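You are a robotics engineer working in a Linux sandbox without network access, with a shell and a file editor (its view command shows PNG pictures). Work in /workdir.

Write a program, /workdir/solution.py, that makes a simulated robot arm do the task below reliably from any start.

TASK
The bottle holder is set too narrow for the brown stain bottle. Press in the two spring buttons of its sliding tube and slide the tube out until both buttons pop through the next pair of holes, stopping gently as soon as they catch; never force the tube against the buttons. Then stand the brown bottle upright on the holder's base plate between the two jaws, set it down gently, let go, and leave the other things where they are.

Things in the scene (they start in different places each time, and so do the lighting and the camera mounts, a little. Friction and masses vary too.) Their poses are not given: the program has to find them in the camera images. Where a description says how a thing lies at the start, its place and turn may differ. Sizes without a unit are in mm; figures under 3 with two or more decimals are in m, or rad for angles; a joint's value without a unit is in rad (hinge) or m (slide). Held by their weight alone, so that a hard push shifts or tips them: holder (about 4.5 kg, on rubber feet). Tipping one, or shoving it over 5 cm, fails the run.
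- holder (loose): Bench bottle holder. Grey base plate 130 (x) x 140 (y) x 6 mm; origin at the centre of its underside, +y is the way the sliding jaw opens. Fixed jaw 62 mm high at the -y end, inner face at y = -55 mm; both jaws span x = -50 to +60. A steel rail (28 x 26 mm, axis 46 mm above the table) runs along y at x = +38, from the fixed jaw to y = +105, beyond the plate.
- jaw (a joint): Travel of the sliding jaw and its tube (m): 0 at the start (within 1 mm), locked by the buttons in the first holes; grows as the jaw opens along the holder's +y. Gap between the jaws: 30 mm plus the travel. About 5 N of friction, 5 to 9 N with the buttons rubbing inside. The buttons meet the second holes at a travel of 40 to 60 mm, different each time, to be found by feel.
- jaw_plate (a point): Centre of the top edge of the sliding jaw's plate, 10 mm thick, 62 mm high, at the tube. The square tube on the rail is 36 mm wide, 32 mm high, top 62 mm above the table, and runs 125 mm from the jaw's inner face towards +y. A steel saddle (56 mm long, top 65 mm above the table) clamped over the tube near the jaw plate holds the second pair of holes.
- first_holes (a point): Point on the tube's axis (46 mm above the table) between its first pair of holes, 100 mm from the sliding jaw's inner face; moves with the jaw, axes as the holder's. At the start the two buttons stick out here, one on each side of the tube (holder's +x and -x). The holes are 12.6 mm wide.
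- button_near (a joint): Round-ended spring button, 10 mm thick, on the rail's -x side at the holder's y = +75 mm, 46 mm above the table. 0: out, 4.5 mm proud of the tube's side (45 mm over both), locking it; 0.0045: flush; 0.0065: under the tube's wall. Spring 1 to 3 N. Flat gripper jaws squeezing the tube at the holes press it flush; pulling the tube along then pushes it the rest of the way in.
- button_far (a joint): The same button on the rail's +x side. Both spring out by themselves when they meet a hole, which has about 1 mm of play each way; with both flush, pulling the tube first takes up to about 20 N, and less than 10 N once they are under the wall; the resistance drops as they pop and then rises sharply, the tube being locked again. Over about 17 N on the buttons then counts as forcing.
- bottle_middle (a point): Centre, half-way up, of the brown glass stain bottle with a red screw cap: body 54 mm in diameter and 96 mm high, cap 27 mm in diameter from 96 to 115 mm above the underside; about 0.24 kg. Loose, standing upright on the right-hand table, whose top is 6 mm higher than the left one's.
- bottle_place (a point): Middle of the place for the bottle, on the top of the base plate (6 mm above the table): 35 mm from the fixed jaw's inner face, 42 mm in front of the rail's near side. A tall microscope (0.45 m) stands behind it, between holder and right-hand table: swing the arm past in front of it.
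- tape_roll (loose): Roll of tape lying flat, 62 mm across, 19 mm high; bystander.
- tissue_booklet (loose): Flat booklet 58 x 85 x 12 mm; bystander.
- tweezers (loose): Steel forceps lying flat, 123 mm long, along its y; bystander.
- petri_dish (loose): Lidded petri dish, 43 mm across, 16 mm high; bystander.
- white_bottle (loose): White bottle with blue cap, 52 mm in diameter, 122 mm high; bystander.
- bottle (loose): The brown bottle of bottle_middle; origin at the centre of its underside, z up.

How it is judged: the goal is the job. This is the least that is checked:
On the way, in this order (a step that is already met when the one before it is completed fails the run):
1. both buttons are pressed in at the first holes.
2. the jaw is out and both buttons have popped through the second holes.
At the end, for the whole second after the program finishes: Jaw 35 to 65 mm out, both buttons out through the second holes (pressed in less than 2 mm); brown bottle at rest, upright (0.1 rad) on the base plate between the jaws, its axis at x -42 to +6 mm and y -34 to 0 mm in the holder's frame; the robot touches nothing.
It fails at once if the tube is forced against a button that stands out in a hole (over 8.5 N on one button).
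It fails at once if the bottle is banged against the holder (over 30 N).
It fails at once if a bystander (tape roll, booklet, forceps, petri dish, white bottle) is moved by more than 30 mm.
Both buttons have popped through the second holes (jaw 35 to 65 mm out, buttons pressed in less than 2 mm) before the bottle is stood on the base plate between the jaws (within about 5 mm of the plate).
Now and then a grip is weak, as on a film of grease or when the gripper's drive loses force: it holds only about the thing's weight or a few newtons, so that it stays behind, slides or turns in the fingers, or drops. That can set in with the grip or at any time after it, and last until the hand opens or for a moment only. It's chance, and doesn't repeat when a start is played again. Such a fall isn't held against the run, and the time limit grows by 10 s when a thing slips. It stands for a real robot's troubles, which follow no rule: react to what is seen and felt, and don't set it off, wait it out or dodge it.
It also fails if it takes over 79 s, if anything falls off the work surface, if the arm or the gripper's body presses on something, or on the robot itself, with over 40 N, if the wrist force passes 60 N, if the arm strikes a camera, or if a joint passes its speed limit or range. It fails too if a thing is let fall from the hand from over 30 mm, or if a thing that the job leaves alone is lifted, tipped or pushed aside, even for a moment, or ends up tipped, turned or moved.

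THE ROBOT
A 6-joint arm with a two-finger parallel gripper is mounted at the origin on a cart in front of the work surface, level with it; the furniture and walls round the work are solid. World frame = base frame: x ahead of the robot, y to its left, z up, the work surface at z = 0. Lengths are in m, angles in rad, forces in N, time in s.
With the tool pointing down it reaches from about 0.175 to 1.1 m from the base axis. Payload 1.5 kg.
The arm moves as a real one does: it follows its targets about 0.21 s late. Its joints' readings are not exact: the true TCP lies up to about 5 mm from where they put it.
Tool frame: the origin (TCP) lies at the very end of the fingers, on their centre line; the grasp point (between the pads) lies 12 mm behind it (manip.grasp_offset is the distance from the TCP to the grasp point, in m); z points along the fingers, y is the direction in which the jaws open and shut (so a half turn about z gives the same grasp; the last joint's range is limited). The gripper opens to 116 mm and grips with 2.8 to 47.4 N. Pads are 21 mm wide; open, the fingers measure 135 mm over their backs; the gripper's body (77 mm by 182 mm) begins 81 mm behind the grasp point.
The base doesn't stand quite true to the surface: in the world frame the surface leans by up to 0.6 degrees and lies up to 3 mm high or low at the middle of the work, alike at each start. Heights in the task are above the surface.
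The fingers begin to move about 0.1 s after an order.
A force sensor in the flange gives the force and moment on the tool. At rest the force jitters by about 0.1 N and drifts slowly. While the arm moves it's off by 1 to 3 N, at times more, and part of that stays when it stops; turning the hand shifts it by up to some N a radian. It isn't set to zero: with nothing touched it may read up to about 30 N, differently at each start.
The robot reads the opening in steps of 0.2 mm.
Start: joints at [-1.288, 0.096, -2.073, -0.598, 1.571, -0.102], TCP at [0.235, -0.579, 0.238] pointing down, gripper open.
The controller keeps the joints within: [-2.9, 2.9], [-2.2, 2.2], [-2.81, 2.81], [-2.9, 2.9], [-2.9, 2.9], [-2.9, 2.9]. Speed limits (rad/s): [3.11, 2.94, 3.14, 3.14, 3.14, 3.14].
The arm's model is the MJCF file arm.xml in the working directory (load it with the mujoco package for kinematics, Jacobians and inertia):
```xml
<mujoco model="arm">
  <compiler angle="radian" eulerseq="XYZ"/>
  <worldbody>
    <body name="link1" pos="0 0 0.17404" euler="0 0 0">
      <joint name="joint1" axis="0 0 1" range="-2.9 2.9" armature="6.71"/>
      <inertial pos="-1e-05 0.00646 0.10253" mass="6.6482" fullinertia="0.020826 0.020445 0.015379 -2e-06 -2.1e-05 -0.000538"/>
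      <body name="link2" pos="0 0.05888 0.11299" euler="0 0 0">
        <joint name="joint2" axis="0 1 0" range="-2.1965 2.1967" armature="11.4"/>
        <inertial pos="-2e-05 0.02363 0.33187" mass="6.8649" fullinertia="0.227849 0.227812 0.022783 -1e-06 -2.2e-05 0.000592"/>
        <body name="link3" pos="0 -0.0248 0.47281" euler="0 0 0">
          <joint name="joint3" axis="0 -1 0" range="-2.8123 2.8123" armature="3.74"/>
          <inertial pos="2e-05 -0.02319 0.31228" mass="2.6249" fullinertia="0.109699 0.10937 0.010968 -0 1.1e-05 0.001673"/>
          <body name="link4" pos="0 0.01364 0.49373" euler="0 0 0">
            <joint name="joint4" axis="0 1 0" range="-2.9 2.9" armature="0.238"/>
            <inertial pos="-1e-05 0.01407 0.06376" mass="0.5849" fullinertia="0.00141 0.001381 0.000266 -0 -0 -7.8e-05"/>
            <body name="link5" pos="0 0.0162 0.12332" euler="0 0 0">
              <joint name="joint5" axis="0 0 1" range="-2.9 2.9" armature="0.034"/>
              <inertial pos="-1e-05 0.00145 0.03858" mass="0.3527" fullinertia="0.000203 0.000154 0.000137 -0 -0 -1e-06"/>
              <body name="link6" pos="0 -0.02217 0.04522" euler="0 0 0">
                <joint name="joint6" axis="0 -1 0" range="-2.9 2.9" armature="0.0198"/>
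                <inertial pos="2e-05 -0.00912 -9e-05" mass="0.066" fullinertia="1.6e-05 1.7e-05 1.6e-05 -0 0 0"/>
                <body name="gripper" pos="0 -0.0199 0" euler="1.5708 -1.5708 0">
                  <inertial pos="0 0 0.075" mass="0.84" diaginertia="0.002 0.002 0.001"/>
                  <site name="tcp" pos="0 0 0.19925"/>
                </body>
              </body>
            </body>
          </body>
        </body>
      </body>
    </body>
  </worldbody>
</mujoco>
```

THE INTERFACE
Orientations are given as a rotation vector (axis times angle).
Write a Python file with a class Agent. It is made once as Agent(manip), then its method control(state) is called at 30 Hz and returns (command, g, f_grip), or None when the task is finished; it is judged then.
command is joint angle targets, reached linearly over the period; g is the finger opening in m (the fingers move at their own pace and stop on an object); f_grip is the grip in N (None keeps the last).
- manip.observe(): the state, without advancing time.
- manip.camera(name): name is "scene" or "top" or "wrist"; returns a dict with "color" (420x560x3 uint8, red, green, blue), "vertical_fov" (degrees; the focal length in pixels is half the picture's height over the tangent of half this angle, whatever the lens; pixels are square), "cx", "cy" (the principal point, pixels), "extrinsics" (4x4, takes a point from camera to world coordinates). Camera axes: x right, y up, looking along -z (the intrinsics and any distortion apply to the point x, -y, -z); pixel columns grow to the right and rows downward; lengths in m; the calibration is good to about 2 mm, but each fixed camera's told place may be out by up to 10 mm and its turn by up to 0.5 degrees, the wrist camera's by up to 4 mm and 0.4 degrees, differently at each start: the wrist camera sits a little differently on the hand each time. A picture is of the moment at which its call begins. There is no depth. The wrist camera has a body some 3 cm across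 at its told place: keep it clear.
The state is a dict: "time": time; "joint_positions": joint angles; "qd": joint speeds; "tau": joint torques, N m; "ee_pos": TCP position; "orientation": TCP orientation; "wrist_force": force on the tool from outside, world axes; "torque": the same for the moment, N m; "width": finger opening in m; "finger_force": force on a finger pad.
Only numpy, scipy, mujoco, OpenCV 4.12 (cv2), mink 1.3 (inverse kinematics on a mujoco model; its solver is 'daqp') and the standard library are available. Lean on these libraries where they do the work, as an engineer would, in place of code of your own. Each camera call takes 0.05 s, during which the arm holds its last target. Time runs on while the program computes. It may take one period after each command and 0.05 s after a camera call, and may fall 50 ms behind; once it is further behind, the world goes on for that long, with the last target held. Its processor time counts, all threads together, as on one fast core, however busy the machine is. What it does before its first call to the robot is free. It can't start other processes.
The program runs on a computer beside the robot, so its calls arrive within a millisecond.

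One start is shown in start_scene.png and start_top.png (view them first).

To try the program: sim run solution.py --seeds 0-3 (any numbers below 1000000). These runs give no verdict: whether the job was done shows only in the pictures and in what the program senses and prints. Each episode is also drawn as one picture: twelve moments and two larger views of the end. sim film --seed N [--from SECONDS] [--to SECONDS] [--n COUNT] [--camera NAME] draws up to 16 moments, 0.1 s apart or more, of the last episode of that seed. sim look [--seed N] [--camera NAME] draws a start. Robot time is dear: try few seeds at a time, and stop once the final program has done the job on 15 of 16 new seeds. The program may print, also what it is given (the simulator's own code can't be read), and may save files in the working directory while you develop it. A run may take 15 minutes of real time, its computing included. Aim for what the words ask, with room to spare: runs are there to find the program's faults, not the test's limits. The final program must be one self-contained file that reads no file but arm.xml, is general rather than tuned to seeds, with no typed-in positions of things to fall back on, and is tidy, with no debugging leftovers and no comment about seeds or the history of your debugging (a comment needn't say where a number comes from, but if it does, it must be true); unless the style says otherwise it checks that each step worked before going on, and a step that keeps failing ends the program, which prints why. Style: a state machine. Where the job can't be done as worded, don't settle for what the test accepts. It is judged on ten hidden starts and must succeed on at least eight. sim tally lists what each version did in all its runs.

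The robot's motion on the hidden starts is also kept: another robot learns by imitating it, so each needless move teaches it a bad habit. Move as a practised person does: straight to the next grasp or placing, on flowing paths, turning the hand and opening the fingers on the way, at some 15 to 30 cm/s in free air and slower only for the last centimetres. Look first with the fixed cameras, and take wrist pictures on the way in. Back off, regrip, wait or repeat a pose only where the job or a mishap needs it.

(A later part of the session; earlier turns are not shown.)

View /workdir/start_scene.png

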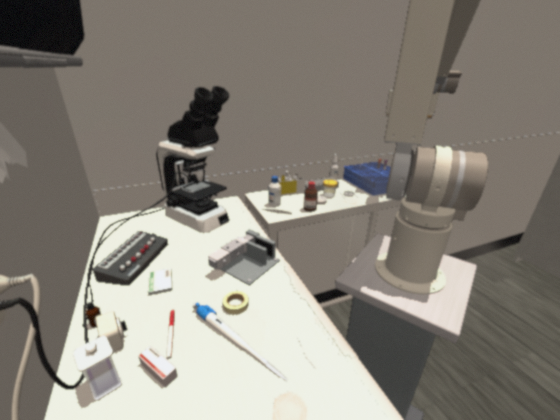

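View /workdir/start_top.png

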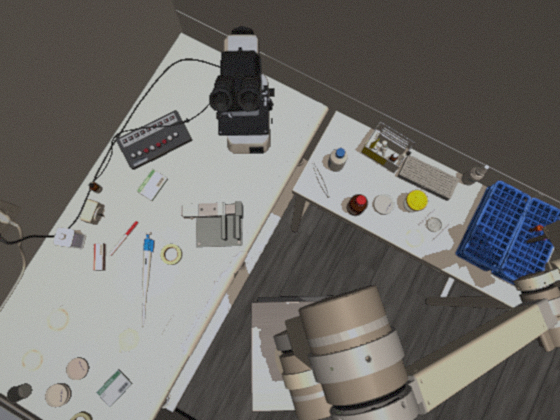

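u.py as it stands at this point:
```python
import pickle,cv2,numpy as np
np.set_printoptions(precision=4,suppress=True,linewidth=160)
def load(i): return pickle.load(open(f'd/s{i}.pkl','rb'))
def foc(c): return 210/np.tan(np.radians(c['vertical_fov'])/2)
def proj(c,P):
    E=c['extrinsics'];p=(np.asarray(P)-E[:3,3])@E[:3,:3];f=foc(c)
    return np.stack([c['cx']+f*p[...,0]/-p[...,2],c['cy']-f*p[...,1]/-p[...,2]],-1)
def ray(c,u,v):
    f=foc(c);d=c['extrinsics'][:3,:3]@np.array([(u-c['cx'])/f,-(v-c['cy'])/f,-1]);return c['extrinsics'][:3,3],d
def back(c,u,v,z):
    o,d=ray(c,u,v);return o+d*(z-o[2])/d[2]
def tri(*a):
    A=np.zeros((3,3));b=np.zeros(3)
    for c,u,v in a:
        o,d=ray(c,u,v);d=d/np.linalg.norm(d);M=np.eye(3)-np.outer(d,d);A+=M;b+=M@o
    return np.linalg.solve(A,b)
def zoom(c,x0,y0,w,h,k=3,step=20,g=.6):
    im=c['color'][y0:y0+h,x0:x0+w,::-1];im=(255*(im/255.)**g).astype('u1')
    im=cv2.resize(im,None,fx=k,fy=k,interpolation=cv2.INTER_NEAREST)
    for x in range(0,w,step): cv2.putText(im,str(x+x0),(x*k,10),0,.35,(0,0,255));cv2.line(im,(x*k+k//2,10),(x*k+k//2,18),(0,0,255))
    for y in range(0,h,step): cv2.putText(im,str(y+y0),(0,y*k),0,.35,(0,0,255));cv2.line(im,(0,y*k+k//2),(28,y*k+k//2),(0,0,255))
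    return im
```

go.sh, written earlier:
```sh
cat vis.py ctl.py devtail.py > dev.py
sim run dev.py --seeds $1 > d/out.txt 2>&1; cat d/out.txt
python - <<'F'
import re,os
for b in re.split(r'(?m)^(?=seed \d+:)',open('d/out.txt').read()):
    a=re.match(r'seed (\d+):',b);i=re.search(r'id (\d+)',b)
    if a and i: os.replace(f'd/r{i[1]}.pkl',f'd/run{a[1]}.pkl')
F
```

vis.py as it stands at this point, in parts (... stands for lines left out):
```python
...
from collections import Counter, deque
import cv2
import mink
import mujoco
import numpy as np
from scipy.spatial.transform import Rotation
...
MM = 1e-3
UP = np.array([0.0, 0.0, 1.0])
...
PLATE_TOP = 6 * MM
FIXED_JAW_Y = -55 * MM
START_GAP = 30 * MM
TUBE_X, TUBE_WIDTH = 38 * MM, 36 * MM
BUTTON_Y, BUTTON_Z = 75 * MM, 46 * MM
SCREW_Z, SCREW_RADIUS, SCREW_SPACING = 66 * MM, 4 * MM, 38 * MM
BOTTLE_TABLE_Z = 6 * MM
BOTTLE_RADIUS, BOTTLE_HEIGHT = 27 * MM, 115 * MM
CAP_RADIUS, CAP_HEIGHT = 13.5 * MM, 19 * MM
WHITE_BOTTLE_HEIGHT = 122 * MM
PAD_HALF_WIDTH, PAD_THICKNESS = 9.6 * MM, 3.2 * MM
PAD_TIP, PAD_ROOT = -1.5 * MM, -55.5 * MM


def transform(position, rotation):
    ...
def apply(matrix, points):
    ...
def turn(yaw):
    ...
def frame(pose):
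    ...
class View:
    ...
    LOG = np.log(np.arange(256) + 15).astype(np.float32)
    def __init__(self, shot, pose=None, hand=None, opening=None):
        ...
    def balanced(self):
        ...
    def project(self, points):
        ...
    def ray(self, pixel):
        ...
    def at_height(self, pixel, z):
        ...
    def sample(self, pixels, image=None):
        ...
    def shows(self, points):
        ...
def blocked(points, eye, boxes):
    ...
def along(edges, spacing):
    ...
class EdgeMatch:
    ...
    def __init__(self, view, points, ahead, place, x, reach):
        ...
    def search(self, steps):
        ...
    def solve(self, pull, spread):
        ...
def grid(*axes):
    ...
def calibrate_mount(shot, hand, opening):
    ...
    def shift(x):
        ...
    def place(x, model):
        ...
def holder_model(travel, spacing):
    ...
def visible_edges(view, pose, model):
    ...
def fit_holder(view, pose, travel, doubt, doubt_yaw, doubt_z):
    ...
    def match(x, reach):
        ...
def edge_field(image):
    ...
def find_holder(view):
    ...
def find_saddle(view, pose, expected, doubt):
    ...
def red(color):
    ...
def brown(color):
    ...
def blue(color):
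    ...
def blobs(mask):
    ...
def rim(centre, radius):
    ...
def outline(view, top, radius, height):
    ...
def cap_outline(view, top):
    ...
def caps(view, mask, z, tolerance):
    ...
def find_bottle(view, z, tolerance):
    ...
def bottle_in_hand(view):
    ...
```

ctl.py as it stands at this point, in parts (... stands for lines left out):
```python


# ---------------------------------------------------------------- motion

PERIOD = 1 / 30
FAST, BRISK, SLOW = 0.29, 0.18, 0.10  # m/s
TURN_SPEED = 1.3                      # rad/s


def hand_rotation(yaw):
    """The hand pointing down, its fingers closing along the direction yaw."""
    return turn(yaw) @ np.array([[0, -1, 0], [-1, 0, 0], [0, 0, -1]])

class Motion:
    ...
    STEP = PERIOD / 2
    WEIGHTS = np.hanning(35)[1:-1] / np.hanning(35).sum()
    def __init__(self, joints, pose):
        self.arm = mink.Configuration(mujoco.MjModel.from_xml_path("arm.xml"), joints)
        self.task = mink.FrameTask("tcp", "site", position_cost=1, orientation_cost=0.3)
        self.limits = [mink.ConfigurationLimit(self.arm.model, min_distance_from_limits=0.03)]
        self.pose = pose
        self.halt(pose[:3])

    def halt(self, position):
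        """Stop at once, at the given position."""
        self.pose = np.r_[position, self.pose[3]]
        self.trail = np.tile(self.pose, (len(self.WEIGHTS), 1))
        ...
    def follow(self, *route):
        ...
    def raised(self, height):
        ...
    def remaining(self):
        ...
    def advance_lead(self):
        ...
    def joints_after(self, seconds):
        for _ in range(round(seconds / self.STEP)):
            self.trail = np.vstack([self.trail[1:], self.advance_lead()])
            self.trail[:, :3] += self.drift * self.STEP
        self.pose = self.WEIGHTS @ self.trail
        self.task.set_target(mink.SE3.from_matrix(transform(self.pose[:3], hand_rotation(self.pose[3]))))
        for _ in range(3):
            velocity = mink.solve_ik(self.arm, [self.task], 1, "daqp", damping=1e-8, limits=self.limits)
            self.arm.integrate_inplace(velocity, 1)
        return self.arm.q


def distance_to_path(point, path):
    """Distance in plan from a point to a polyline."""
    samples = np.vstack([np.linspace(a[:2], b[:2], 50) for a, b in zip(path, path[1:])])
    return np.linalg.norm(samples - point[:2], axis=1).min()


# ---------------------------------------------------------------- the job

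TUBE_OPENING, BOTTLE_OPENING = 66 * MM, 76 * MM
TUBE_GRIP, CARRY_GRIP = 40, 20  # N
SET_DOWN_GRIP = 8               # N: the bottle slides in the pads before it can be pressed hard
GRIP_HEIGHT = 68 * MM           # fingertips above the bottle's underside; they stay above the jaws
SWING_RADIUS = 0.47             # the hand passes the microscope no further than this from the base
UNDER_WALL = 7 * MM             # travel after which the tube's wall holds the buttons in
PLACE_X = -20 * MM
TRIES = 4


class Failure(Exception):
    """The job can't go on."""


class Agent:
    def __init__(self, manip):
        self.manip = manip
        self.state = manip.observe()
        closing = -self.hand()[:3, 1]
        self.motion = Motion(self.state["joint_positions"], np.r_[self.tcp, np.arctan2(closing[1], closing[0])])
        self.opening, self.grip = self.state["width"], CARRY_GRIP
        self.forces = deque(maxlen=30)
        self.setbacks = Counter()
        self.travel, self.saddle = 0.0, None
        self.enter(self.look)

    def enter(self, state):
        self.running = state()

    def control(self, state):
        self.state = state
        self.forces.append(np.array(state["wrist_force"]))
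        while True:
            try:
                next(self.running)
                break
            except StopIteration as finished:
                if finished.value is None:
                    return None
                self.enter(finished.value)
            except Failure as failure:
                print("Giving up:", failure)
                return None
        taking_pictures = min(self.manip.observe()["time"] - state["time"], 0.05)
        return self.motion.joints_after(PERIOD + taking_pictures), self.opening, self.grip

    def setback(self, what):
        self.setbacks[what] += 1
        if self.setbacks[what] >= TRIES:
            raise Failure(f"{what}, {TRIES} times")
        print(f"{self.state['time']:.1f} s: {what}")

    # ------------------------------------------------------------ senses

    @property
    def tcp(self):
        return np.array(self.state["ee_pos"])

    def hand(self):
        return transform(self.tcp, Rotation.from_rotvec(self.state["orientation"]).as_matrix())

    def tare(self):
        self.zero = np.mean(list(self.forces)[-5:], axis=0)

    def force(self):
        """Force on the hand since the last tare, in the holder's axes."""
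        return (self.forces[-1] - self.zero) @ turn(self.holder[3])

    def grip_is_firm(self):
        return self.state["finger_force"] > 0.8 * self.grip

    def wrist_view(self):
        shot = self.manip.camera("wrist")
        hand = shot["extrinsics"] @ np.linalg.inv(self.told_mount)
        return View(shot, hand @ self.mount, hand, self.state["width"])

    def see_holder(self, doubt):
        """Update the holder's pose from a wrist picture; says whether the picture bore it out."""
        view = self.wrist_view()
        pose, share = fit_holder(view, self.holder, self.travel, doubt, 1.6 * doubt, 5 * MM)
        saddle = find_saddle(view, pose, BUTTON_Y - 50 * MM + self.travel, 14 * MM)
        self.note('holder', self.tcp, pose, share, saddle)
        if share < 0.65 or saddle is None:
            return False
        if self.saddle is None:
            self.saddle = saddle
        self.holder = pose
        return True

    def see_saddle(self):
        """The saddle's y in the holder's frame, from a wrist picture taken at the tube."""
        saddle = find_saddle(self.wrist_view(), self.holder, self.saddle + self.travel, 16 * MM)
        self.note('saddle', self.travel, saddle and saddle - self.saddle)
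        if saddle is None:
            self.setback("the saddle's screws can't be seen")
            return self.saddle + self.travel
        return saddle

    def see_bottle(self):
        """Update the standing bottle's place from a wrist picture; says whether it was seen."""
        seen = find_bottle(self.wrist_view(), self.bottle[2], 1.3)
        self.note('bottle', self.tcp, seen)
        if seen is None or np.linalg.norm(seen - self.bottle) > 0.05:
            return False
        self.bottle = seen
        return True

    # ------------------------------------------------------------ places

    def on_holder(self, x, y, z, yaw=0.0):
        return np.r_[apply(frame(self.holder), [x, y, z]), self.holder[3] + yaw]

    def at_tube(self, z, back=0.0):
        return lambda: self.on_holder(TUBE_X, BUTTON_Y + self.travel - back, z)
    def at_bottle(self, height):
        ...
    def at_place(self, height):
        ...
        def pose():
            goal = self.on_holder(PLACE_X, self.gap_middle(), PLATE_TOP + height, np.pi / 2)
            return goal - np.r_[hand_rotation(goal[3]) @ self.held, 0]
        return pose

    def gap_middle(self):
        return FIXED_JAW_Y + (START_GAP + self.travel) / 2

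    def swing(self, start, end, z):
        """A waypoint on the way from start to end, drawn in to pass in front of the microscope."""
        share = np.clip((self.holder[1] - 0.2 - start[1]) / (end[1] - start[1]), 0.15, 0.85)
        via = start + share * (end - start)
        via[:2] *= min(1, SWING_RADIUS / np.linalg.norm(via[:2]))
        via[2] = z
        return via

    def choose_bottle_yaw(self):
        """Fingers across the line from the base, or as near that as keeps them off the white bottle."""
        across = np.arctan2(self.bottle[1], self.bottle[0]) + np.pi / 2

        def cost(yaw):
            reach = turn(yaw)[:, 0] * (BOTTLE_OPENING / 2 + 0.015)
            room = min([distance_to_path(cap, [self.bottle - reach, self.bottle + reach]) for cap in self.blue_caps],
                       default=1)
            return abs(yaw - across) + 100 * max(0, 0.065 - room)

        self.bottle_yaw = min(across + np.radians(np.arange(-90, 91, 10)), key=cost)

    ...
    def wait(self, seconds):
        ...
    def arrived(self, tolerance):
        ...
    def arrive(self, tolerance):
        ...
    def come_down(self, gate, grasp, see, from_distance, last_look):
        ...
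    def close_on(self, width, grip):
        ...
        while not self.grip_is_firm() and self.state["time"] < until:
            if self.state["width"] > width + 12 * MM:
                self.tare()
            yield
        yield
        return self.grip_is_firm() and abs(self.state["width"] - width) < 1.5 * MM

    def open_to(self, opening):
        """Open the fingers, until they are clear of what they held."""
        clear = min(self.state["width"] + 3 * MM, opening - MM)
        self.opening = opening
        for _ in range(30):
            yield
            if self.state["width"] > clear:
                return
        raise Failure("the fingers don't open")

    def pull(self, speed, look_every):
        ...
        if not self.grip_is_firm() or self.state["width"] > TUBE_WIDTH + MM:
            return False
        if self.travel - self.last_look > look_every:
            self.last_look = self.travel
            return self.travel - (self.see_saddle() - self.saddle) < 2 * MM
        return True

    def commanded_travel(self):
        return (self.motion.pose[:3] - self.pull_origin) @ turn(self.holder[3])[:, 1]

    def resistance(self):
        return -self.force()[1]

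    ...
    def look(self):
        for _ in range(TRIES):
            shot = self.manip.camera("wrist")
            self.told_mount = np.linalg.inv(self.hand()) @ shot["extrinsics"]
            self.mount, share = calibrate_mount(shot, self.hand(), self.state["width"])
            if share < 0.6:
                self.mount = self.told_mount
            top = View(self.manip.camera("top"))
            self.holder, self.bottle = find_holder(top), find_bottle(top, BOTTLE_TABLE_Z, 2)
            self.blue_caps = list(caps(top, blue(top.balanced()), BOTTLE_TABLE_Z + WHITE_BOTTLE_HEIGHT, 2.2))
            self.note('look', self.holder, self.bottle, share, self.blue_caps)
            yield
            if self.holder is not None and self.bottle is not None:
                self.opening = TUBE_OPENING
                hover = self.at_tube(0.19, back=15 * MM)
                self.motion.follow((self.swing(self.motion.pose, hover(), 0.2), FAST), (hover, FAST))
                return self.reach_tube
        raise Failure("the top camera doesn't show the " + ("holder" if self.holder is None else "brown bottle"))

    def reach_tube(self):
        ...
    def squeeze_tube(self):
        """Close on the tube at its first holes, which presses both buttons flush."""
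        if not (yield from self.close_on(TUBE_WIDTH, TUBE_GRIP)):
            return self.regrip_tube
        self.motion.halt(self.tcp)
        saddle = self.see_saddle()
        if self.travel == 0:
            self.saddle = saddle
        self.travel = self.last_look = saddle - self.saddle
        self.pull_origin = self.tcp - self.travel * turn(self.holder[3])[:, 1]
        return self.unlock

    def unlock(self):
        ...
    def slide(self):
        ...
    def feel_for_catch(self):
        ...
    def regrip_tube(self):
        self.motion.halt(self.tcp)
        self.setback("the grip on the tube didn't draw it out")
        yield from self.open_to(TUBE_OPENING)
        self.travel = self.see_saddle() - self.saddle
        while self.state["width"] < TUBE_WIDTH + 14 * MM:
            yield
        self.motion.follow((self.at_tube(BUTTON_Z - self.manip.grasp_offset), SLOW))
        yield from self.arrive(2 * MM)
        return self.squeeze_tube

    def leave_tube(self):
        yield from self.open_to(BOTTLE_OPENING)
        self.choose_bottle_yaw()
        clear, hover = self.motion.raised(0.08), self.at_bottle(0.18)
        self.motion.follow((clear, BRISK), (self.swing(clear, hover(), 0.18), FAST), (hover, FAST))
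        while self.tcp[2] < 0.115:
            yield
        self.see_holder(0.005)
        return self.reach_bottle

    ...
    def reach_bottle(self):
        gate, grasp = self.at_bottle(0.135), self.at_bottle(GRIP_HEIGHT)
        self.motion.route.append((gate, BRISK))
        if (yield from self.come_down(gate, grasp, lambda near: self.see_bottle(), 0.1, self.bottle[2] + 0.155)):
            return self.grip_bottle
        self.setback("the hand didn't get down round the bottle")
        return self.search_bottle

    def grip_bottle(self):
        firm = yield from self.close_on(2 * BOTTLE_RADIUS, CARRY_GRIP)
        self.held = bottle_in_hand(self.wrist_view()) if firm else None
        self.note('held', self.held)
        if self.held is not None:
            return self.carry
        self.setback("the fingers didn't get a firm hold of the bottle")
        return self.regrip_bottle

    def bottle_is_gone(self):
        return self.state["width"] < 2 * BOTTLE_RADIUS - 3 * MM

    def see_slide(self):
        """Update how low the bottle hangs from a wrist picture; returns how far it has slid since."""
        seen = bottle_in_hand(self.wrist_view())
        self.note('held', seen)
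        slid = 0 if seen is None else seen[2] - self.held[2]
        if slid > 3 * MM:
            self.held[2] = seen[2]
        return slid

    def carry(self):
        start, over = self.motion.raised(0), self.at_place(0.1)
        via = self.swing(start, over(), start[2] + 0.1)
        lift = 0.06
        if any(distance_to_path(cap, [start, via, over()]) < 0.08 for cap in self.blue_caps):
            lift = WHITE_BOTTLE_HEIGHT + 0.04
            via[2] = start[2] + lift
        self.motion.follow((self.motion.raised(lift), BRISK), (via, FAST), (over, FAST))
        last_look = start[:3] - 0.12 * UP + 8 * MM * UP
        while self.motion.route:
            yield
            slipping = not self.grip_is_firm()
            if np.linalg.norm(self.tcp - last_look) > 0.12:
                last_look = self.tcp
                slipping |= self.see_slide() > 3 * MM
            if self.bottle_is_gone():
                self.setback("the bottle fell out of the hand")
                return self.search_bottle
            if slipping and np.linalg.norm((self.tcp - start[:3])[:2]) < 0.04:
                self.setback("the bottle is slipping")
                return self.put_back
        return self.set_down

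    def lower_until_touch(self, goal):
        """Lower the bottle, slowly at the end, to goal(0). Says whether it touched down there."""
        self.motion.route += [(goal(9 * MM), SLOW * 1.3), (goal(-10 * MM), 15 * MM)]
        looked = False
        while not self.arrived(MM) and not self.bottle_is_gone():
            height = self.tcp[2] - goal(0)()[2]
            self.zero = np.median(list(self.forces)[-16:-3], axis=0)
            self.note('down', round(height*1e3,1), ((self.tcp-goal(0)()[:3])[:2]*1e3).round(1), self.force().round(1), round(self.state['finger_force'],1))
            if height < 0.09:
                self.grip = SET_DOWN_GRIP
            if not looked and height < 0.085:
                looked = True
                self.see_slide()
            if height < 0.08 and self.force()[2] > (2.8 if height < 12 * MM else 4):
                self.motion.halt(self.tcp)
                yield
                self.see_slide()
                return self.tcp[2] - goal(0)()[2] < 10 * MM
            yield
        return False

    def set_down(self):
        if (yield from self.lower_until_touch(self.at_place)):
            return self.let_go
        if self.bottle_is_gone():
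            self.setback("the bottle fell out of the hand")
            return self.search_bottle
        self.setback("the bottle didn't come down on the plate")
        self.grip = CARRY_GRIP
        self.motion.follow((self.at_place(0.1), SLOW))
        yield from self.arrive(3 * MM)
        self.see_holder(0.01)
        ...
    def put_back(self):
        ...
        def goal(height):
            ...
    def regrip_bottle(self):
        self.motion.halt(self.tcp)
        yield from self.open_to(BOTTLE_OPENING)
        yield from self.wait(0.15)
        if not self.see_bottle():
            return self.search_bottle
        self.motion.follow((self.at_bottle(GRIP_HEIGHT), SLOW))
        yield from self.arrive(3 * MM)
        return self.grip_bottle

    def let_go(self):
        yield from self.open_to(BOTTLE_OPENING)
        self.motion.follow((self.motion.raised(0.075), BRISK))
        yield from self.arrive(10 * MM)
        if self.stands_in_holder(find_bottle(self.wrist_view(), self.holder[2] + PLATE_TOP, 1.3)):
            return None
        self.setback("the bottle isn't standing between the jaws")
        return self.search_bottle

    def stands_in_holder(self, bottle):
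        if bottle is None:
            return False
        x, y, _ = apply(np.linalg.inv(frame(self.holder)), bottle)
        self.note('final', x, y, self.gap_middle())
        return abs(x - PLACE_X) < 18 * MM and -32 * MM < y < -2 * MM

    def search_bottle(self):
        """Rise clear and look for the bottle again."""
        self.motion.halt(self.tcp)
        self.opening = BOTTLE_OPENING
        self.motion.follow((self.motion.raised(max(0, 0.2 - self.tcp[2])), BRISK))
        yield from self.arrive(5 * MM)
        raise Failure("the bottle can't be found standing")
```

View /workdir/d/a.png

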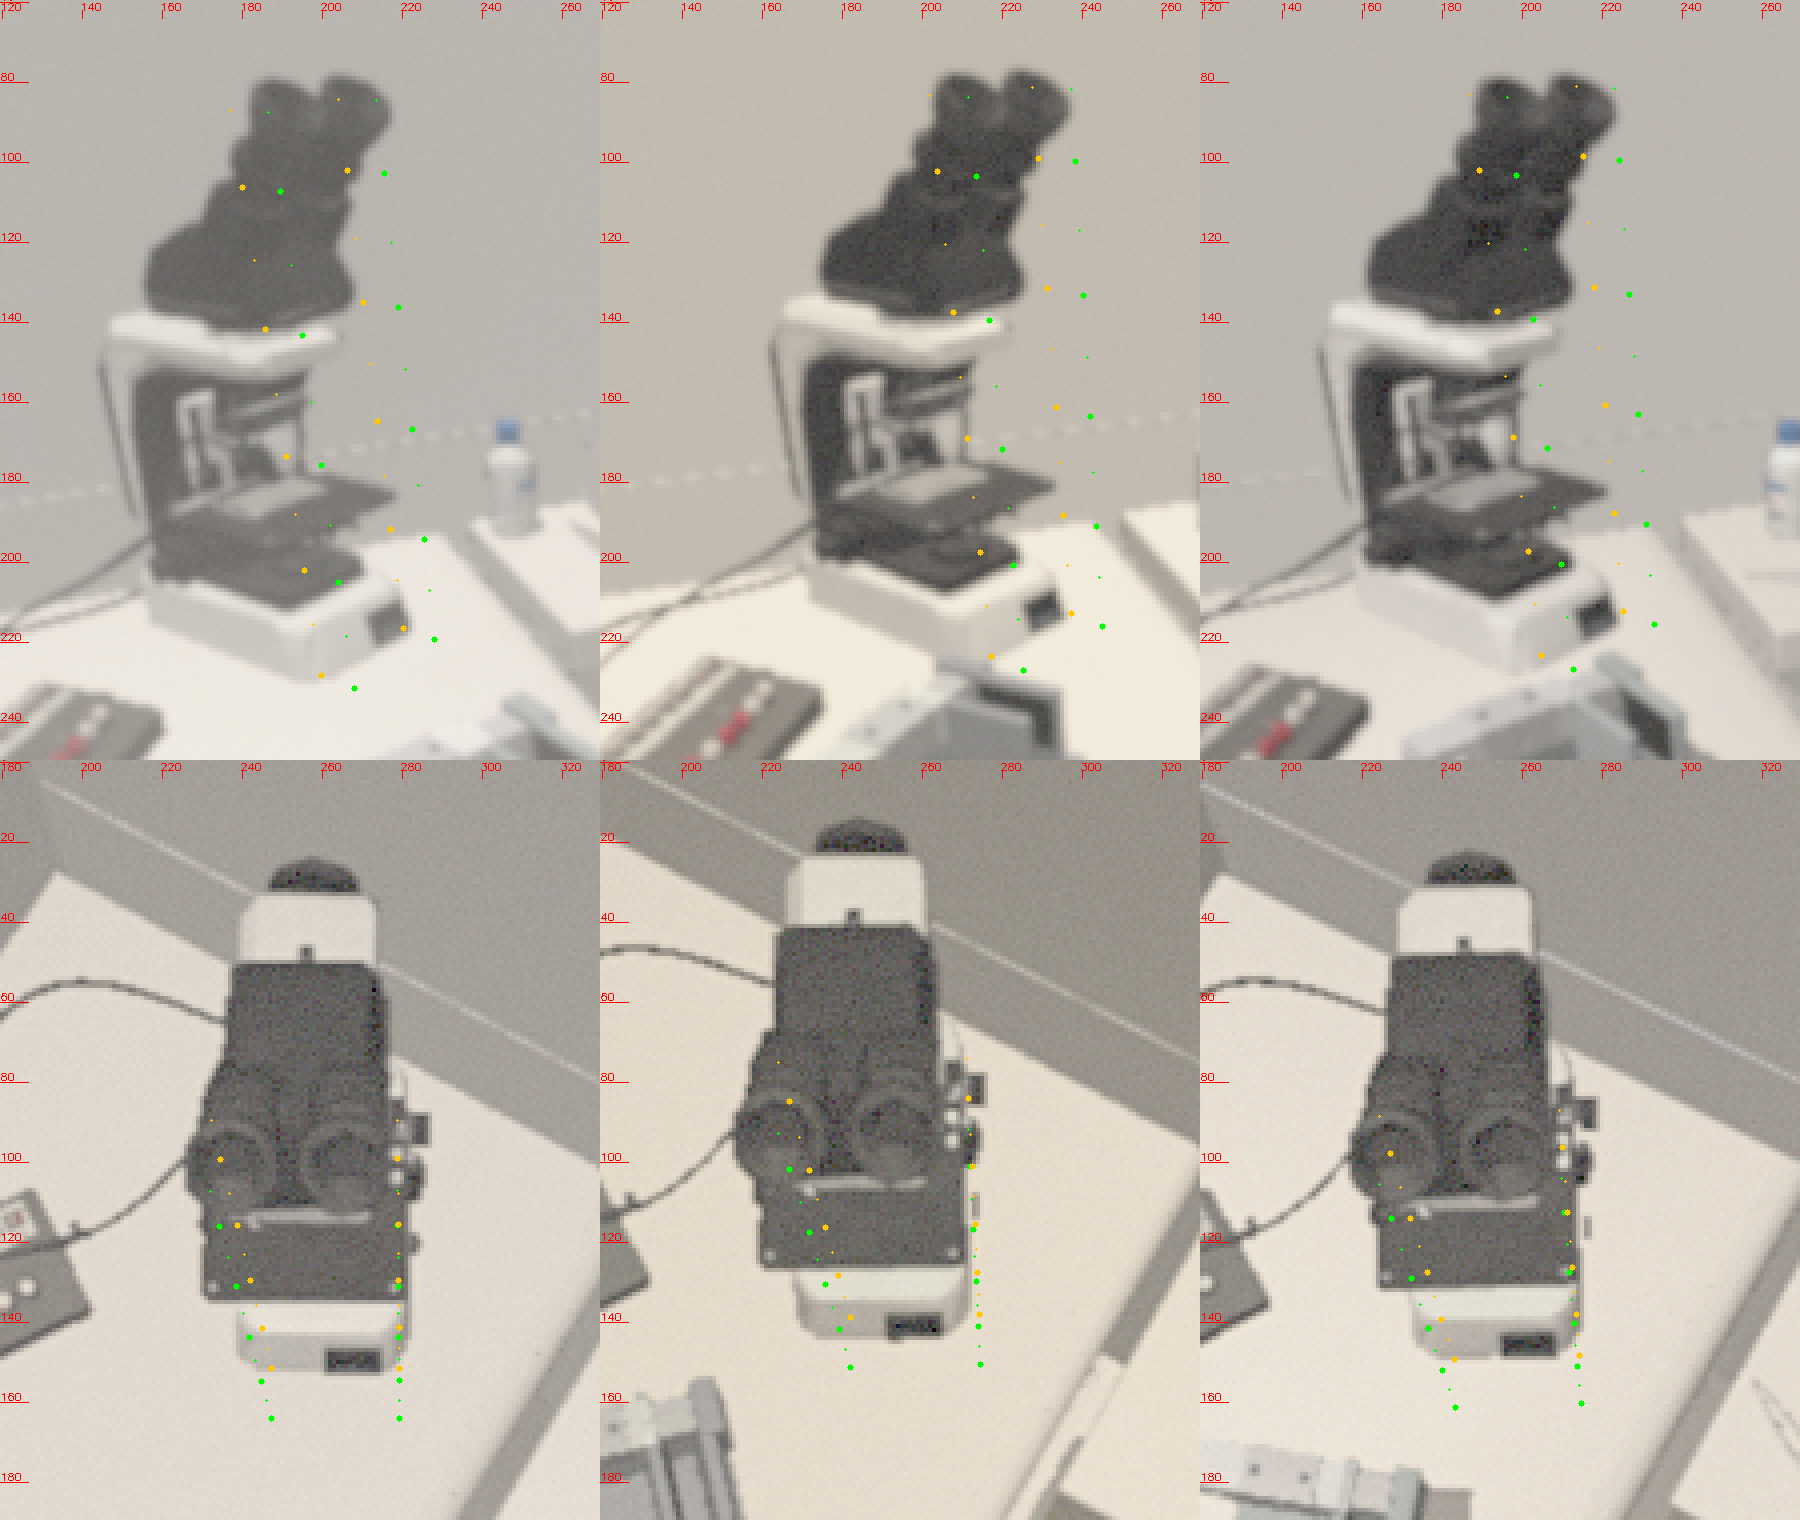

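```bash
cd /workdir; python - <<'E'
import re
v=open('vis.py').read()
v=v.replace("CAP_RADIUS, CAP_HEIGHT = 13.5 * MM, 19 * MM","CAP_RADIUS, CAP_HEIGHT = 13.8 * MM, 19 * MM  # as the cap looks in a picture")
open('vis.py','w').write(v)
s=open('ctl.py').read()
def rep(a,b):
    global s
    assert s.count(a)==1,(s.count(a),a); s=s.replace(a,b)
def between(a,b,new):
    global s
    i=s.index(a);j=s.index(b,i) if b else len(s); s=s[:i]+new+s[j:]
rep("""TURN_SPEED = 1.3                      # rad/s""","""TURN_SPEED, JOINT_SPEED = 1.3, 2.2    # rad/s""")
rep("""        self.pose = pose
        self.halt(pose[:3])

    def halt(self, position):
        \"\"\"Stop at once, at the given position.\"\"\"
        self.pose = np.r_[position, self.pose[3]]
""","""        self.joints, self.pose = np.array(joints), pose
        self.halt()

    def halt(self, position=None):
        \"\"\"Stop at once, at the given position or else where the command is.\"\"\"
        if position is not None:
            self.pose = np.r_[position, self.pose[3]]
""")
rep("        return self.arm.q\n","""        self.joints = self.joints + (self.arm.q - self.joints).clip(-JOINT_SPEED * seconds, JOINT_SPEED * seconds)
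        return self.joints
""")
rep("""TUBE_GRIP, CARRY_GRIP = 40, 20  # N
SET_DOWN_GRIP = 8  ""","""FIRM_GRIP, CARRY_GRIP = 40, 20  # N
SET_DOWN_GRIP = 6  """)
rep("TUBE_WIDTH, TUBE_GRIP","TUBE_WIDTH, FIRM_GRIP")
rep("SWING_RADIUS = 0.47             # the hand passes the microscope no further than this from the base\n","""SWING_RADIUS = 0.43             # the hand passes the microscope no further than this from the base,
CARRY_RADIUS = 0.47             # or this when it is lower and carries the bottle from table to table
""")
between("    def swing(self","    def choose_bottle_yaw",'''    def swing(self, start, end, z, radius):
        """The leg, if one is needed, that takes a move from table to table in front of the microscope."""
        before, after = (turn(self.divide)[:2, 1] @ pose[:2] for pose in (start, end))
        if before * after >= 0:
            return []
        via = start + before / (before - after) * (end - start)
        via[:2] *= min(1, radius / np.linalg.norm(via[:2]))
        via[2] = z
        return [(via, FAST)]

''')
rep("""        across = np.arctan2(self.bottle[1], self.bottle[0]) + np.pi / 2""","""        across = bearing(self.bottle) + np.pi / 2""")
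rep("def distance_to_path(","""def bearing(point):
    return np.arctan2(point[1], point[0])


def distance_to_path(""")
rep("np.arctan2(closing[1], closing[0])","bearing(closing)")
rep("""                self.motion.follow((self.swing(self.motion.pose, hover(), 0.2), FAST), (hover, FAST))""","""                self.divide = (bearing(self.holder) + bearing(self.bottle)) / 2
                self.motion.follow(*self.swing(self.motion.pose, hover(), 0.2, SWING_RADIUS), (hover, FAST))""")
rep("(self.swing(clear, hover(), 0.18), FAST), (hover","*self.swing(clear, hover(), 0.18, SWING_RADIUS), (hover")
rep("""        self.bottle = seen
        return True
""","""        self.blue_caps = [cap + (seen - self.bottle) * self.bottle_is_rough for cap in self.blue_caps]
        self.bottle, self.bottle_is_rough = seen, False
        return True
""")
rep("        self.travel, self.saddle = 0.0, None\n","        self.travel, self.saddle = 0.0, None\n        self.bottle_is_rough = True  # seen only by the top camera, whose error the blue caps share\n")
between("    def grip_bottle(self):","    def let_go(self):",'''    def grip_bottle(self):
        firm = yield from self.close_on(2 * BOTTLE_RADIUS, CARRY_GRIP)
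        self.held = bottle_in_hand(self.wrist_view()) if firm else None
        self.slipped = False
        self.note('held', self.held)
        if self.held is not None:
            return self.carry
        self.setback("the fingers didn't get a firm hold of the bottle")
        return self.regrip_bottle

    def carry(self):
        start, over = self.motion.raised(0), self.at_place(0.1)
        swing = self.swing(start, over(), start[2] + 0.1, CARRY_RADIUS)
        lift = 0.06 if swing else 0.11
        path = [start, *(via for via, _ in swing), over()]
        if any(distance_to_path(cap, path) < 0.08 for cap in self.blue_caps):
            lift = WHITE_BOTTLE_HEIGHT + 0.04
            swing = self.swing(start, over(), start[2] + lift, CARRY_RADIUS)
        self.motion.follow((self.motion.raised(lift), BRISK), *swing, (over, FAST))
        last_look, look_after = self.tcp, 6 * MM
        while self.motion.route:
            yield
            self.slipped |= not self.grip_is_firm()
            if np.linalg.norm(self.tcp - last_look) > look_after:
                last_look, look_after = self.tcp, min(4 * look_after, 0.12)
                self.see_slide()
            if self.bottle_is_gone():
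                return self.lost_bottle
            if self.slipped:
                self.grip = FIRM_GRIP
                if np.linalg.norm((self.tcp - start[:3])[:2]) < 0.04:
                    self.setback("the bottle is slipping")
                    self.motion.halt(self.tcp)
                    return self.put_back
        return self.set_down

    def set_down(self):
        if (yield from self.lower_bottle(self.at_place)):
            return self.let_go
        if self.bottle_is_gone():
            return self.lost_bottle
        self.setback("the bottle didn't come down on the plate")
        self.grip = CARRY_GRIP
        self.motion.follow((self.at_place(0.1), SLOW))
        yield from self.arrive(3 * MM)
        self.see_holder(0.01)
        return self.set_down

    def put_back(self):
        """Stand a slipping bottle where it was, to take a new grip."""
        def goal(height):
            return self.at_bottle(self.held[2] + height)

        yield from self.wait(0.3)
        self.see_slide()
        while not self.bottle_is_gone() and self.tcp[2] - goal(0)()[2] > 6 * MM:
            if (yield from self.lower_bottle(goal)):
                break
            self.setback("the bottle didn't come down on the table")
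        return self.regrip_bottle

    def regrip_bottle(self):
        self.motion.halt(self.tcp)
        yield from self.open_to(BOTTLE_OPENING, 2 * BOTTLE_RADIUS + 10 * MM)
        if not self.see_bottle():
            return self.search_bottle
        self.motion.follow((self.at_bottle(GRIP_HEIGHT), SLOW))
        yield from self.arrive(3 * MM)
        return self.grip_bottle

''')
rep('''    def open_to(self, opening):
        """Open the fingers, until they are clear of what they held."""
        clear = min(self.state["width"] + 3 * MM, opening - MM)
''','''    def open_to(self, opening, clear):
        """Open the fingers, and wait until they are past the width clear."""
''')
rep("""        yield from self.open_to(TUBE_OPENING)
        self.travel = self.see_saddle() - self.saddle
        while self.state["width"] < TUBE_WIDTH + 14 * MM:
            yield
""","""        yield from self.open_to(TUBE_OPENING, TUBE_WIDTH + 14 * MM)
        self.travel = self.see_saddle() - self.saddle
""")
rep("""        yield from self.open_to(BOTTLE_OPENING)
        self.choose""","""        yield from self.open_to(BOTTLE_OPENING, TUBE_WIDTH + MM)
        self.choose""")
rep("""        yield from self.open_to(BOTTLE_OPENING)
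        self.motion.follow((self.motion.raised(0.075)""","""        yield from self.open_to(BOTTLE_OPENING, 2 * BOTTLE_RADIUS + MM)
        self.motion.follow((self.motion.raised(0.075)""")
rep('''    # ------------------------------------------------------------ places
''','''    def bottle_is_gone(self):
        return self.state["width"] < 2 * BOTTLE_RADIUS - 3 * MM

    def see_slide(self):
        """Update from a wrist picture how low the bottle hangs in the fingers."""
        seen = bottle_in_hand(self.wrist_view())
        self.note('held', seen)
        if seen is not None and abs(seen[2] - self.held[2]) > 4 * MM:
            self.held[2], self.slipped = seen[2], True

    # ------------------------------------------------------------ places
''')
rep('''    def commanded_travel(self):''','''    def lower_bottle(self, goal):
        """Lower the held bottle, slowly at the end, until it touches; says whether it stands at goal(0)."""
        def height():
            return self.tcp[2] - goal(0)()[2]

        self.motion.route += [(goal(7 * MM), 0.12), (goal(-10 * MM), 12 * MM)]
        looks = [look for look in (0.045, 0.085) if look < height()]
        while not self.arrived(MM):
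            yield
            if self.bottle_is_gone():
                return False
            self.zero = np.median(list(self.forces)[-16:-3], axis=0)
            self.note('down', round(height()*1e3,1), ((self.tcp-goal(0)()[:3])[:2]*1e3).round(1), self.force().round(1), round(self.state['finger_force'],1))
            if height() < 0.08 and self.force()[2] > (2.8 if height() < 10 * MM else 5):
                break
            if looks and height() < looks[-1]:
                looks.pop()
                self.see_slide()
            self.slipped |= not self.grip_is_firm()
            if height() < (0.02 if self.slipped else 0.08):
                self.grip = SET_DOWN_GRIP
            elif self.slipped:
                self.grip = FIRM_GRIP
        self.motion.halt(self.tcp)
        yield
        self.see_slide()
        return abs(height()) < 8 * MM

    def commanded_travel(self):''')
between("    def search_bottle(self):",None,'''    def lost_bottle(self):
        self.motion.halt()
        self.setback("the bottle fell out of the hand")
        yield
        return self.search_bottle

    def search_bottle(self):
        """Rise clear and look for the bottle again."""
        self.opening = BOTTLE_OPENING
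        self.motion.follow((self.motion.raised(max(0.02, 0.2 - self.tcp[2])), BRISK))
        yield from self.arrive(5 * MM)
        for camera in ("wrist", "top", "scene"):
            view = self.wrist_view() if camera == "wrist" else View(self.manip.camera(camera))
            seen = find_bottle(view, BOTTLE_TABLE_Z, 1.3 if camera == "wrist" else 2)
            self.note('search', camera, seen)
            if camera == "wrist" and self.stands_in_holder(seen):
                return None
            if seen is not None:
                self.bottle = seen
                self.choose_bottle_yaw()
                hover = self.at_bottle(0.18)
                self.motion.follow(*self.swing(self.motion.pose, hover(), 0.19, SWING_RADIUS), (hover, FAST))
                return self.reach_bottle
            yield
        raise Failure("the bottle can't be found standing")
''')
open('ctl.py','w').write(s)
E
cat > summ.py <<'E'
import sys
from u import *
from scipy.spatial.transform import Rotation as Ro
ims=[]
for sd in sys.argv[1:]:
    r=pickle.load(open(f'd/run{sd}.pkl','rb'));N=lambda k:[n for n in r['notes'] if n[1]==k]
    print('==',sd,' '.join(f'{n[2]}@{n[0]:.1f}' for n in N('STATE')))
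    print('  holder',[(round(n[4],2),n[5] and round(n[5]*1e3,1)) for n in N('holder')],'d',[((n[3]-N('holder')[1][3])*1e3).round(1).tolist() for n in N('holder')])
    P=np.array([[n[2],*n[4]] for n in N('pull')]);print('  pull max',(-P[P[:,0]<12,2]).max(),(-P[P[:,0]>12,2]).max(),'x',P[:,1].min(),P[:,1].max(),'z',P[:,3].min(),P[:,3].max(),'catch',[np.round(n[2:],4) for n in N('catch')],'slip',max([abs(n[2]-n[3]) for n in N('saddle') if n[3]]).round(4))
    print('  bottle',[n[3] for n in N('bottle')],'held',[None if n[2] is None else (n[2]*1e3).round(1).tolist() for n in N('held')])
    D=N('down')
    if D: print('  down',D[-1][2:],'maxdev',max(np.abs(n[3]).max() for n in D if n[2]<62) if any(n[2]<62 for n in D) else 0,'noise',max([n[4][2] for n in D[:-3] if n[2]<80] or [0]),'final',[np.round(n[2:],4) for n in N('final')])
    cl=1
    for st,*_ in r['log']:
        R=Ro.from_rotvec(st['orientation']).as_matrix();Q=st['ee_pos']+np.array([[a,b,-.13] for a in(-.039,.039) for b in(-.091,0,.091)]+[[.085,.008,-.18]])@R.T
        cl=min(cl,np.hypot(np.maximum(.62-Q[:,0],0),np.maximum(np.abs(Q[:,1]-.16)-.075,0)).min())
    print('  microscope',round(cl,3),'q6',max(l[0]['joint_positions'][5] for l in r['log']).round(2))
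    ims.append(r['pics'][-3]['color'][40:340,80:480,::-1])
while len(ims)%4: ims.append(ims[0]*0)
cv2.imwrite('d/a.png',np.vstack([np.hstack(ims[i:i+4]) for i in range(0,len(ims),4)]))
E
sh go.sh 2-9 | grep -v drawn; python summ.py 2 3 4 5 6 7 8 9
```

View /workdir/d/a.png

```text
seed 2: ran (19.95 s, 0.05 s of it while the program computed)
  peaks (forces smoothed over 0.04 s; joint_speed as a share of its limit): {'wrist_N': 19.08, 'joint_speed': 0.43}
  printed:
    id 39685
seed 3: ran (19.12 s, 0.07 s of it while the program computed)
  peaks (forces smoothed over 0.04 s; joint_speed as a share of its limit): {'wrist_N': 12.9, 'joint_speed': 0.42}
  printed:
    id 87278
seed 4: ran (20.93 s)
  peaks (forces smoothed over 0.04 s; joint_speed as a share of its limit): {'wrist_N': 23.72, 'joint_speed': 0.39}
  printed:
    id 70350
seed 5: ran (19.68 s)
  peaks (forces smoothed over 0.04 s; joint_speed as a share of its limit): {'wrist_N': 13.74, 'joint_speed': 0.4}
  printed:
    id 28450
seed 6: ran (19.27 s)
  peaks (forces smoothed over 0.04 s; joint_speed as a share of its limit): {'wrist_N': 15.65, 'joint_speed': 0.43}
  printed:
    id 88721
seed 7: ran (19.75 s)
  peaks (forces smoothed over 0.04 s; joint_speed as a share of its limit): {'wrist_N': 16.21, 'joint_speed': 0.39}
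  printed:
    id 43516
seed 8: ran (20.0 s)
  peaks (forces smoothed over 0.04 s; joint_speed as a share of its limit): {'wrist_N': 15.23, 'joint_speed': 0.35}
  printed:
    id 16102
seed 9: ran (19.92 s, 0.07 s of it while the program computed)
  peaks (forces smoothed over 0.04 s; joint_speed as a share of its limit): {'wrist_N': 17.07, 'joint_speed': 0.43}
  printed:
    id 29778
8 run
== 2 look@0.0 reach_tube@0.2 squeeze_tube@5.2 unlock@5.6 slide@6.4 feel_for_catch@7.2 leave_tube@9.1 reach_bottle@10.2 grip_bottle@13.3 carry@13.7 set_down@15.6 let_go@17.4
  holder [(np.float64(0.91), np.float64(28.8)), (np.float64(0.89), np.float64(28.8)), (np.float64(0.88), np.float64(76.2))] d [[-0.1, 0.8, 1.1, 0.3], [0.0, 0.0, 0.0, 0.0], [-0.1, -0.3, -0.5, 1.5]]
  pull max 14.3 10.8 x -0.5 5.6 z -9.4 15.8 catch [array([8.4848, 0.0018])] slip 0.0008
  bottle [array([ 0.4321, -0.1674,  0.006 ]), array([ 0.4314, -0.1666,  0.006 ])] held [[1.7, 0.5, 66.1], [2.8, 0.6, 66.1], [3.2, 0.6, 66.0], [1.6, 0.4, 66.3], [2.2, 0.2, 66.9], [1.7, 0.0, 67.6], [0.9, 0.8, 67.7], [1.1, 0.7, 67.8]]
  down (np.float64(1.9), array([0.6, 0.1]), array([-0.1, -1.4,  6. ]), 6.0) maxdev 4.9 noise 1.0 final [array([-0.0202, -0.0155, -0.0164])]
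  microscope 0.039 q6 2.35
== 3 look@0.0 reach_tube@0.2 squeeze_tube@5.0 unlock@5.4 slide@6.1 feel_for_catch@7.2 leave_tube@8.7 reach_bottle@9.8 grip_bottle@12.7 carry@13.0 set_down@14.7 let_go@16.6
  holder [(np.float64(0.86), np.float64(23.3)), (np.float64(0.8), np.float64(22.9)), (np.float64(0.75), np.float64(76.2))] d [[-0.3, -0.5, -0.0, 5.1], [0.0, 0.0, 0.0, 0.0], [-0.1, 0.3, -1.3, 4.0]]
  pull max 12.2 9.9 x -4.0 2.2 z -5.4 6.2 catch [array([7.6298, 0.0014])] slip 0.0008
  bottle [array([ 0.5218, -0.1068,  0.006 ]), array([ 0.5215, -0.1068,  0.006 ])] held [[1.3, 0.4, 67.0], [2.4, 0.5, 67.0], [2.5, 0.5, 66.5], [1.6, 0.5, 66.3], [1.4, 0.5, 66.8], [1.4, 0.3, 67.9], [0.8, 0.6, 67.5], [0.9, 0.6, 67.5]]
  down (np.float64(1.1), array([0.7, 0.3]), array([-1.6, -0.2,  8. ]), 6.0) maxdev 4.5 noise 1.4 final [array([-0.0199, -0.0124, -0.0131])]
  microscope 0.048 q6 2.1
== 4 look@0.0 reach_tube@0.1 squeeze_tube@5.1 unlock@5.6 slide@6.4 feel_for_catch@7.5 leave_tube@9.2 reach_bottle@10.3 grip_bottle@13.7 carry@14.1 set_down@16.3 let_go@18.4
  holder [(np.float64(0.74), np.float64(21.2)), (np.float64(0.81), np.float64(22.5)), (np.float64(0.79), np.float64(77.0))] d [[-0.4, 2.3, -3.4, -6.1], [0.0, 0.0, 0.0, 0.0], [0.2, -0.4, -0.6, 1.5]]
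  pull max 14.4 10.0 x -13.3 6.4 z -11.2 16.8 catch [array([7.8968, 0.0019])] slip 0.0014
  bottle [array([ 0.4857, -0.2313,  0.006 ]), array([ 0.4851, -0.2303,  0.006 ])] held [[1.0, 0.3, 69.1], [1.9, 0.4, 69.4], [1.9, 0.4, 69.3], [1.8, 0.4, 67.2], [1.9, 0.5, 67.0], [1.7, 0.3, 68.5], [2.1, 0.1, 67.9], [1.6, 0.8, 67.7], [1.9, 0.6, 67.8]]
  down (np.float64(-2.3), array([0.2, 0.1]), array([ 0.9, -2.6,  4.4]), 6.0) maxdev 4.8 noise 0.8 final [array([-0.0191, -0.0122, -0.0129])]
  microscope 0.031 q6 2.37
== 5 look@0.0 reach_tube@0.1 squeeze_tube@5.0 unlock@5.4 slide@6.1 feel_for_catch@7.2 leave_tube@8.8 reach_bottle@9.9 grip_bottle@13.0 carry@13.3 set_down@15.2 let_go@17.1
  holder [(np.float64(0.9), np.float64(21.9)), (np.float64(0.87), np.float64(22.1)), (np.float64(0.75), np.float64(77.2))] d [[-0.3, -0.1, 0.6, 2.1], [0.0, 0.0, 0.0, 0.0], [-0.0, -0.3, -0.5, 1.8]]
  pull max 12.7 10.5 x -1.4 2.9 z -7.9 8.0 catch [array([7.7833, 0.0018])] slip 0.0002
  bottle [array([ 0.514 , -0.1834,  0.006 ]), array([ 0.5139, -0.1834,  0.006 ])] held [[1.1, 0.4, 67.7], [2.2, 0.5, 67.8], [2.2, 0.4, 67.7], [1.7, 0.4, 65.8], [1.3, 0.4, 66.5], [1.5, 0.2, 67.8], [0.9, 0.6, 67.3], [1.2, 0.5, 67.2]]
  down (np.float64(0.3), array([0.3, 0. ]), array([-0.9, -1.2,  4.6]), 6.0) maxdev 5.0 noise 1.4 final [array([-0.02  , -0.0119, -0.0126])]
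  microscope 0.04 q6 2.23
== 6 look@0.0 reach_tube@0.1 squeeze_tube@5.0 unlock@5.5 slide@6.2 feel_for_catch@7.2 leave_tube@8.6 reach_bottle@9.7 grip_bottle@12.7 carry@13.1 set_down@14.9 let_go@16.7
  holder [(np.float64(0.8), np.float64(27.4)), (np.float64(0.85), np.float64(28.0)), (np.float64(0.81), np.float64(76.1))] d [[-0.5, 0.6, -0.8, 1.7], [0.0, 0.0, 0.0, 0.0], [0.0, 0.5, -1.3, -0.3]]
  pull max 12.0 10.1 x -1.9 6.2 z -10.8 12.3 catch [array([7.4186, 0.0011])] slip 0.0002
  bottle [array([ 0.5701, -0.0739,  0.006 ]), array([ 0.57  , -0.0739,  0.006 ])] held [[1.8, 0.4, 66.1], [2.6, 0.4, 66.5], [2.2, 0.4, 66.6], [1.6, 0.4, 65.4], [1.2, 0.5, 66.1], [1.7, 0.4, 66.5], [1.1, 0.6, 66.7], [1.3, 0.5, 66.5]]
  down (np.float64(0.9), array([0.5, 0.1]), array([ 0.6, -1.9,  6.2]), 6.0) maxdev 4.9 noise 1.4 final [array([-0.0205, -0.0148, -0.0157])]
  microscope 0.038 q6 2.31
== 7 look@0.0 reach_tube@0.1 squeeze_tube@5.0 unlock@5.4 slide@6.2 feel_for_catch@7.0 leave_tube@8.7 reach_bottle@9.8 grip_bottle@12.9 carry@13.2 set_down@15.2 let_go@17.2
  holder [(np.float64(0.86), np.float64(31.6)), (np.float64(0.96), np.float64(31.7)), (np.float64(0.82), np.float64(76.6))] d [[-0.5, 0.2, 0.4, 5.1], [0.0, 0.0, 0.0, 0.0], [0.1, -0.1, -0.4, 1.5]]
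  pull max 12.7 10.8 x -0.0 5.6 z -9.4 13.3 catch [array([8.367 , 0.0014])] slip 0.0003
  bottle [array([ 0.5229, -0.2037,  0.006 ]), array([ 0.5229, -0.2039,  0.006 ])] held [[0.8, 0.3, 68.1], [1.7, 0.4, 68.5], [1.5, 0.3, 68.3], [0.9, 0.3, 67.0], [0.9, 0.4, 67.2], [1.0, 0.4, 68.0], [0.9, 0.1, 68.7], [0.3, 0.6, 68.5], [0.6, 0.5, 68.4]]
  down (np.float64(-0.8), array([0.3, 0. ]), array([-1.1, -2.7,  6.1]), 6.0) maxdev 4.9 noise 1.7 final [array([-0.0197, -0.017 , -0.0176])]
  microscope 0.04 q6 2.25
== 8 look@0.0 reach_tube@0.1 squeeze_tube@5.1 unlock@5.5 slide@6.3 feel_for_catch@7.4 leave_tube@9.1 reach_bottle@10.2 grip_bottle@13.4 carry@13.8 set_down@15.8 let_go@17.5
  holder [(np.float64(0.82), np.float64(23.0)), (np.float64(0.84), np.float64(23.2)), (np.float64(0.77), np.float64(76.2))] d [[-0.3, 0.7, 0.6, -1.7], [0.0, 0.0, 0.0, 0.0], [-0.1, 0.1, -0.9, -0.1]]
  pull max 12.7 10.5 x -0.3 6.5 z -2.7 10.0 catch [array([7.6991, 0.0014])] slip 0.0002
  bottle [array([ 0.4575, -0.2049,  0.006 ]), array([ 0.4578, -0.2044,  0.006 ])] held [[1.1, 0.4, 67.1], [2.4, 0.6, 66.6], [2.6, 0.6, 65.9], [1.7, 0.5, 65.7], [1.5, 0.5, 65.9], [1.4, 0.3, 67.0], [1.3, 0.2, 67.8], [0.7, 0.5, 67.4], [0.8, 0.4, 70.3]]
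  down (np.float64(4.0), array([1. , 0.4]), array([0.2, 0.1, 5.4]), 6.0) maxdev 4.8 noise 1.1 final [array([-0.0199, -0.0126, -0.0132])]
  microscope 0.078 q6 2.07
== 9 look@0.0 reach_tube@0.2 squeeze_tube@5.2 unlock@5.6 slide@6.4 feel_for_catch@7.2 leave_tube@9.0 reach_bottle@10.2 grip_bottle@13.1 carry@13.5 set_down@15.3 let_go@17.4
  holder [(np.float64(0.62), np.float64(36.9)), (np.float64(0.88), np.float64(33.9)), (np.float64(0.78), np.float64(33.8)), (np.float64(0.73), np.float64(76.4))] d [[-0.7, -2.8, -0.0, 3.0], [0.0, 0.0, 0.0, 0.0], [0.1, -0.2, -0.6, -0.4], [0.2, -0.6, -0.3, 2.4]]
  pull max 13.2 10.6 x -1.1 4.6 z -4.9 13.8 catch [array([8.1262, 0.0021])] slip 0.0001
  bottle [array([ 0.5491, -0.1367,  0.006 ]), array([ 0.5456, -0.1339,  0.006 ])] held [[2.1, 0.3, 69.0], [2.9, 0.3, 69.7], [2.6, 0.3, 69.9], [2.9, 0.4, 67.1], [2.7, 0.6, 67.4], [3.8, 0.3, 67.2], [3.6, 0.7, 66.8], [4.1, 0.5, 66.3]]
  down (np.float64(-1.8), array([0.4, 0.1]), array([ 0. , -1.8,  5.4]), 6.0) maxdev 4.8 noise 1.0 final [array([-0.0187, -0.0178, -0.0184])]
  microscope 0.025 q6 2.32
```

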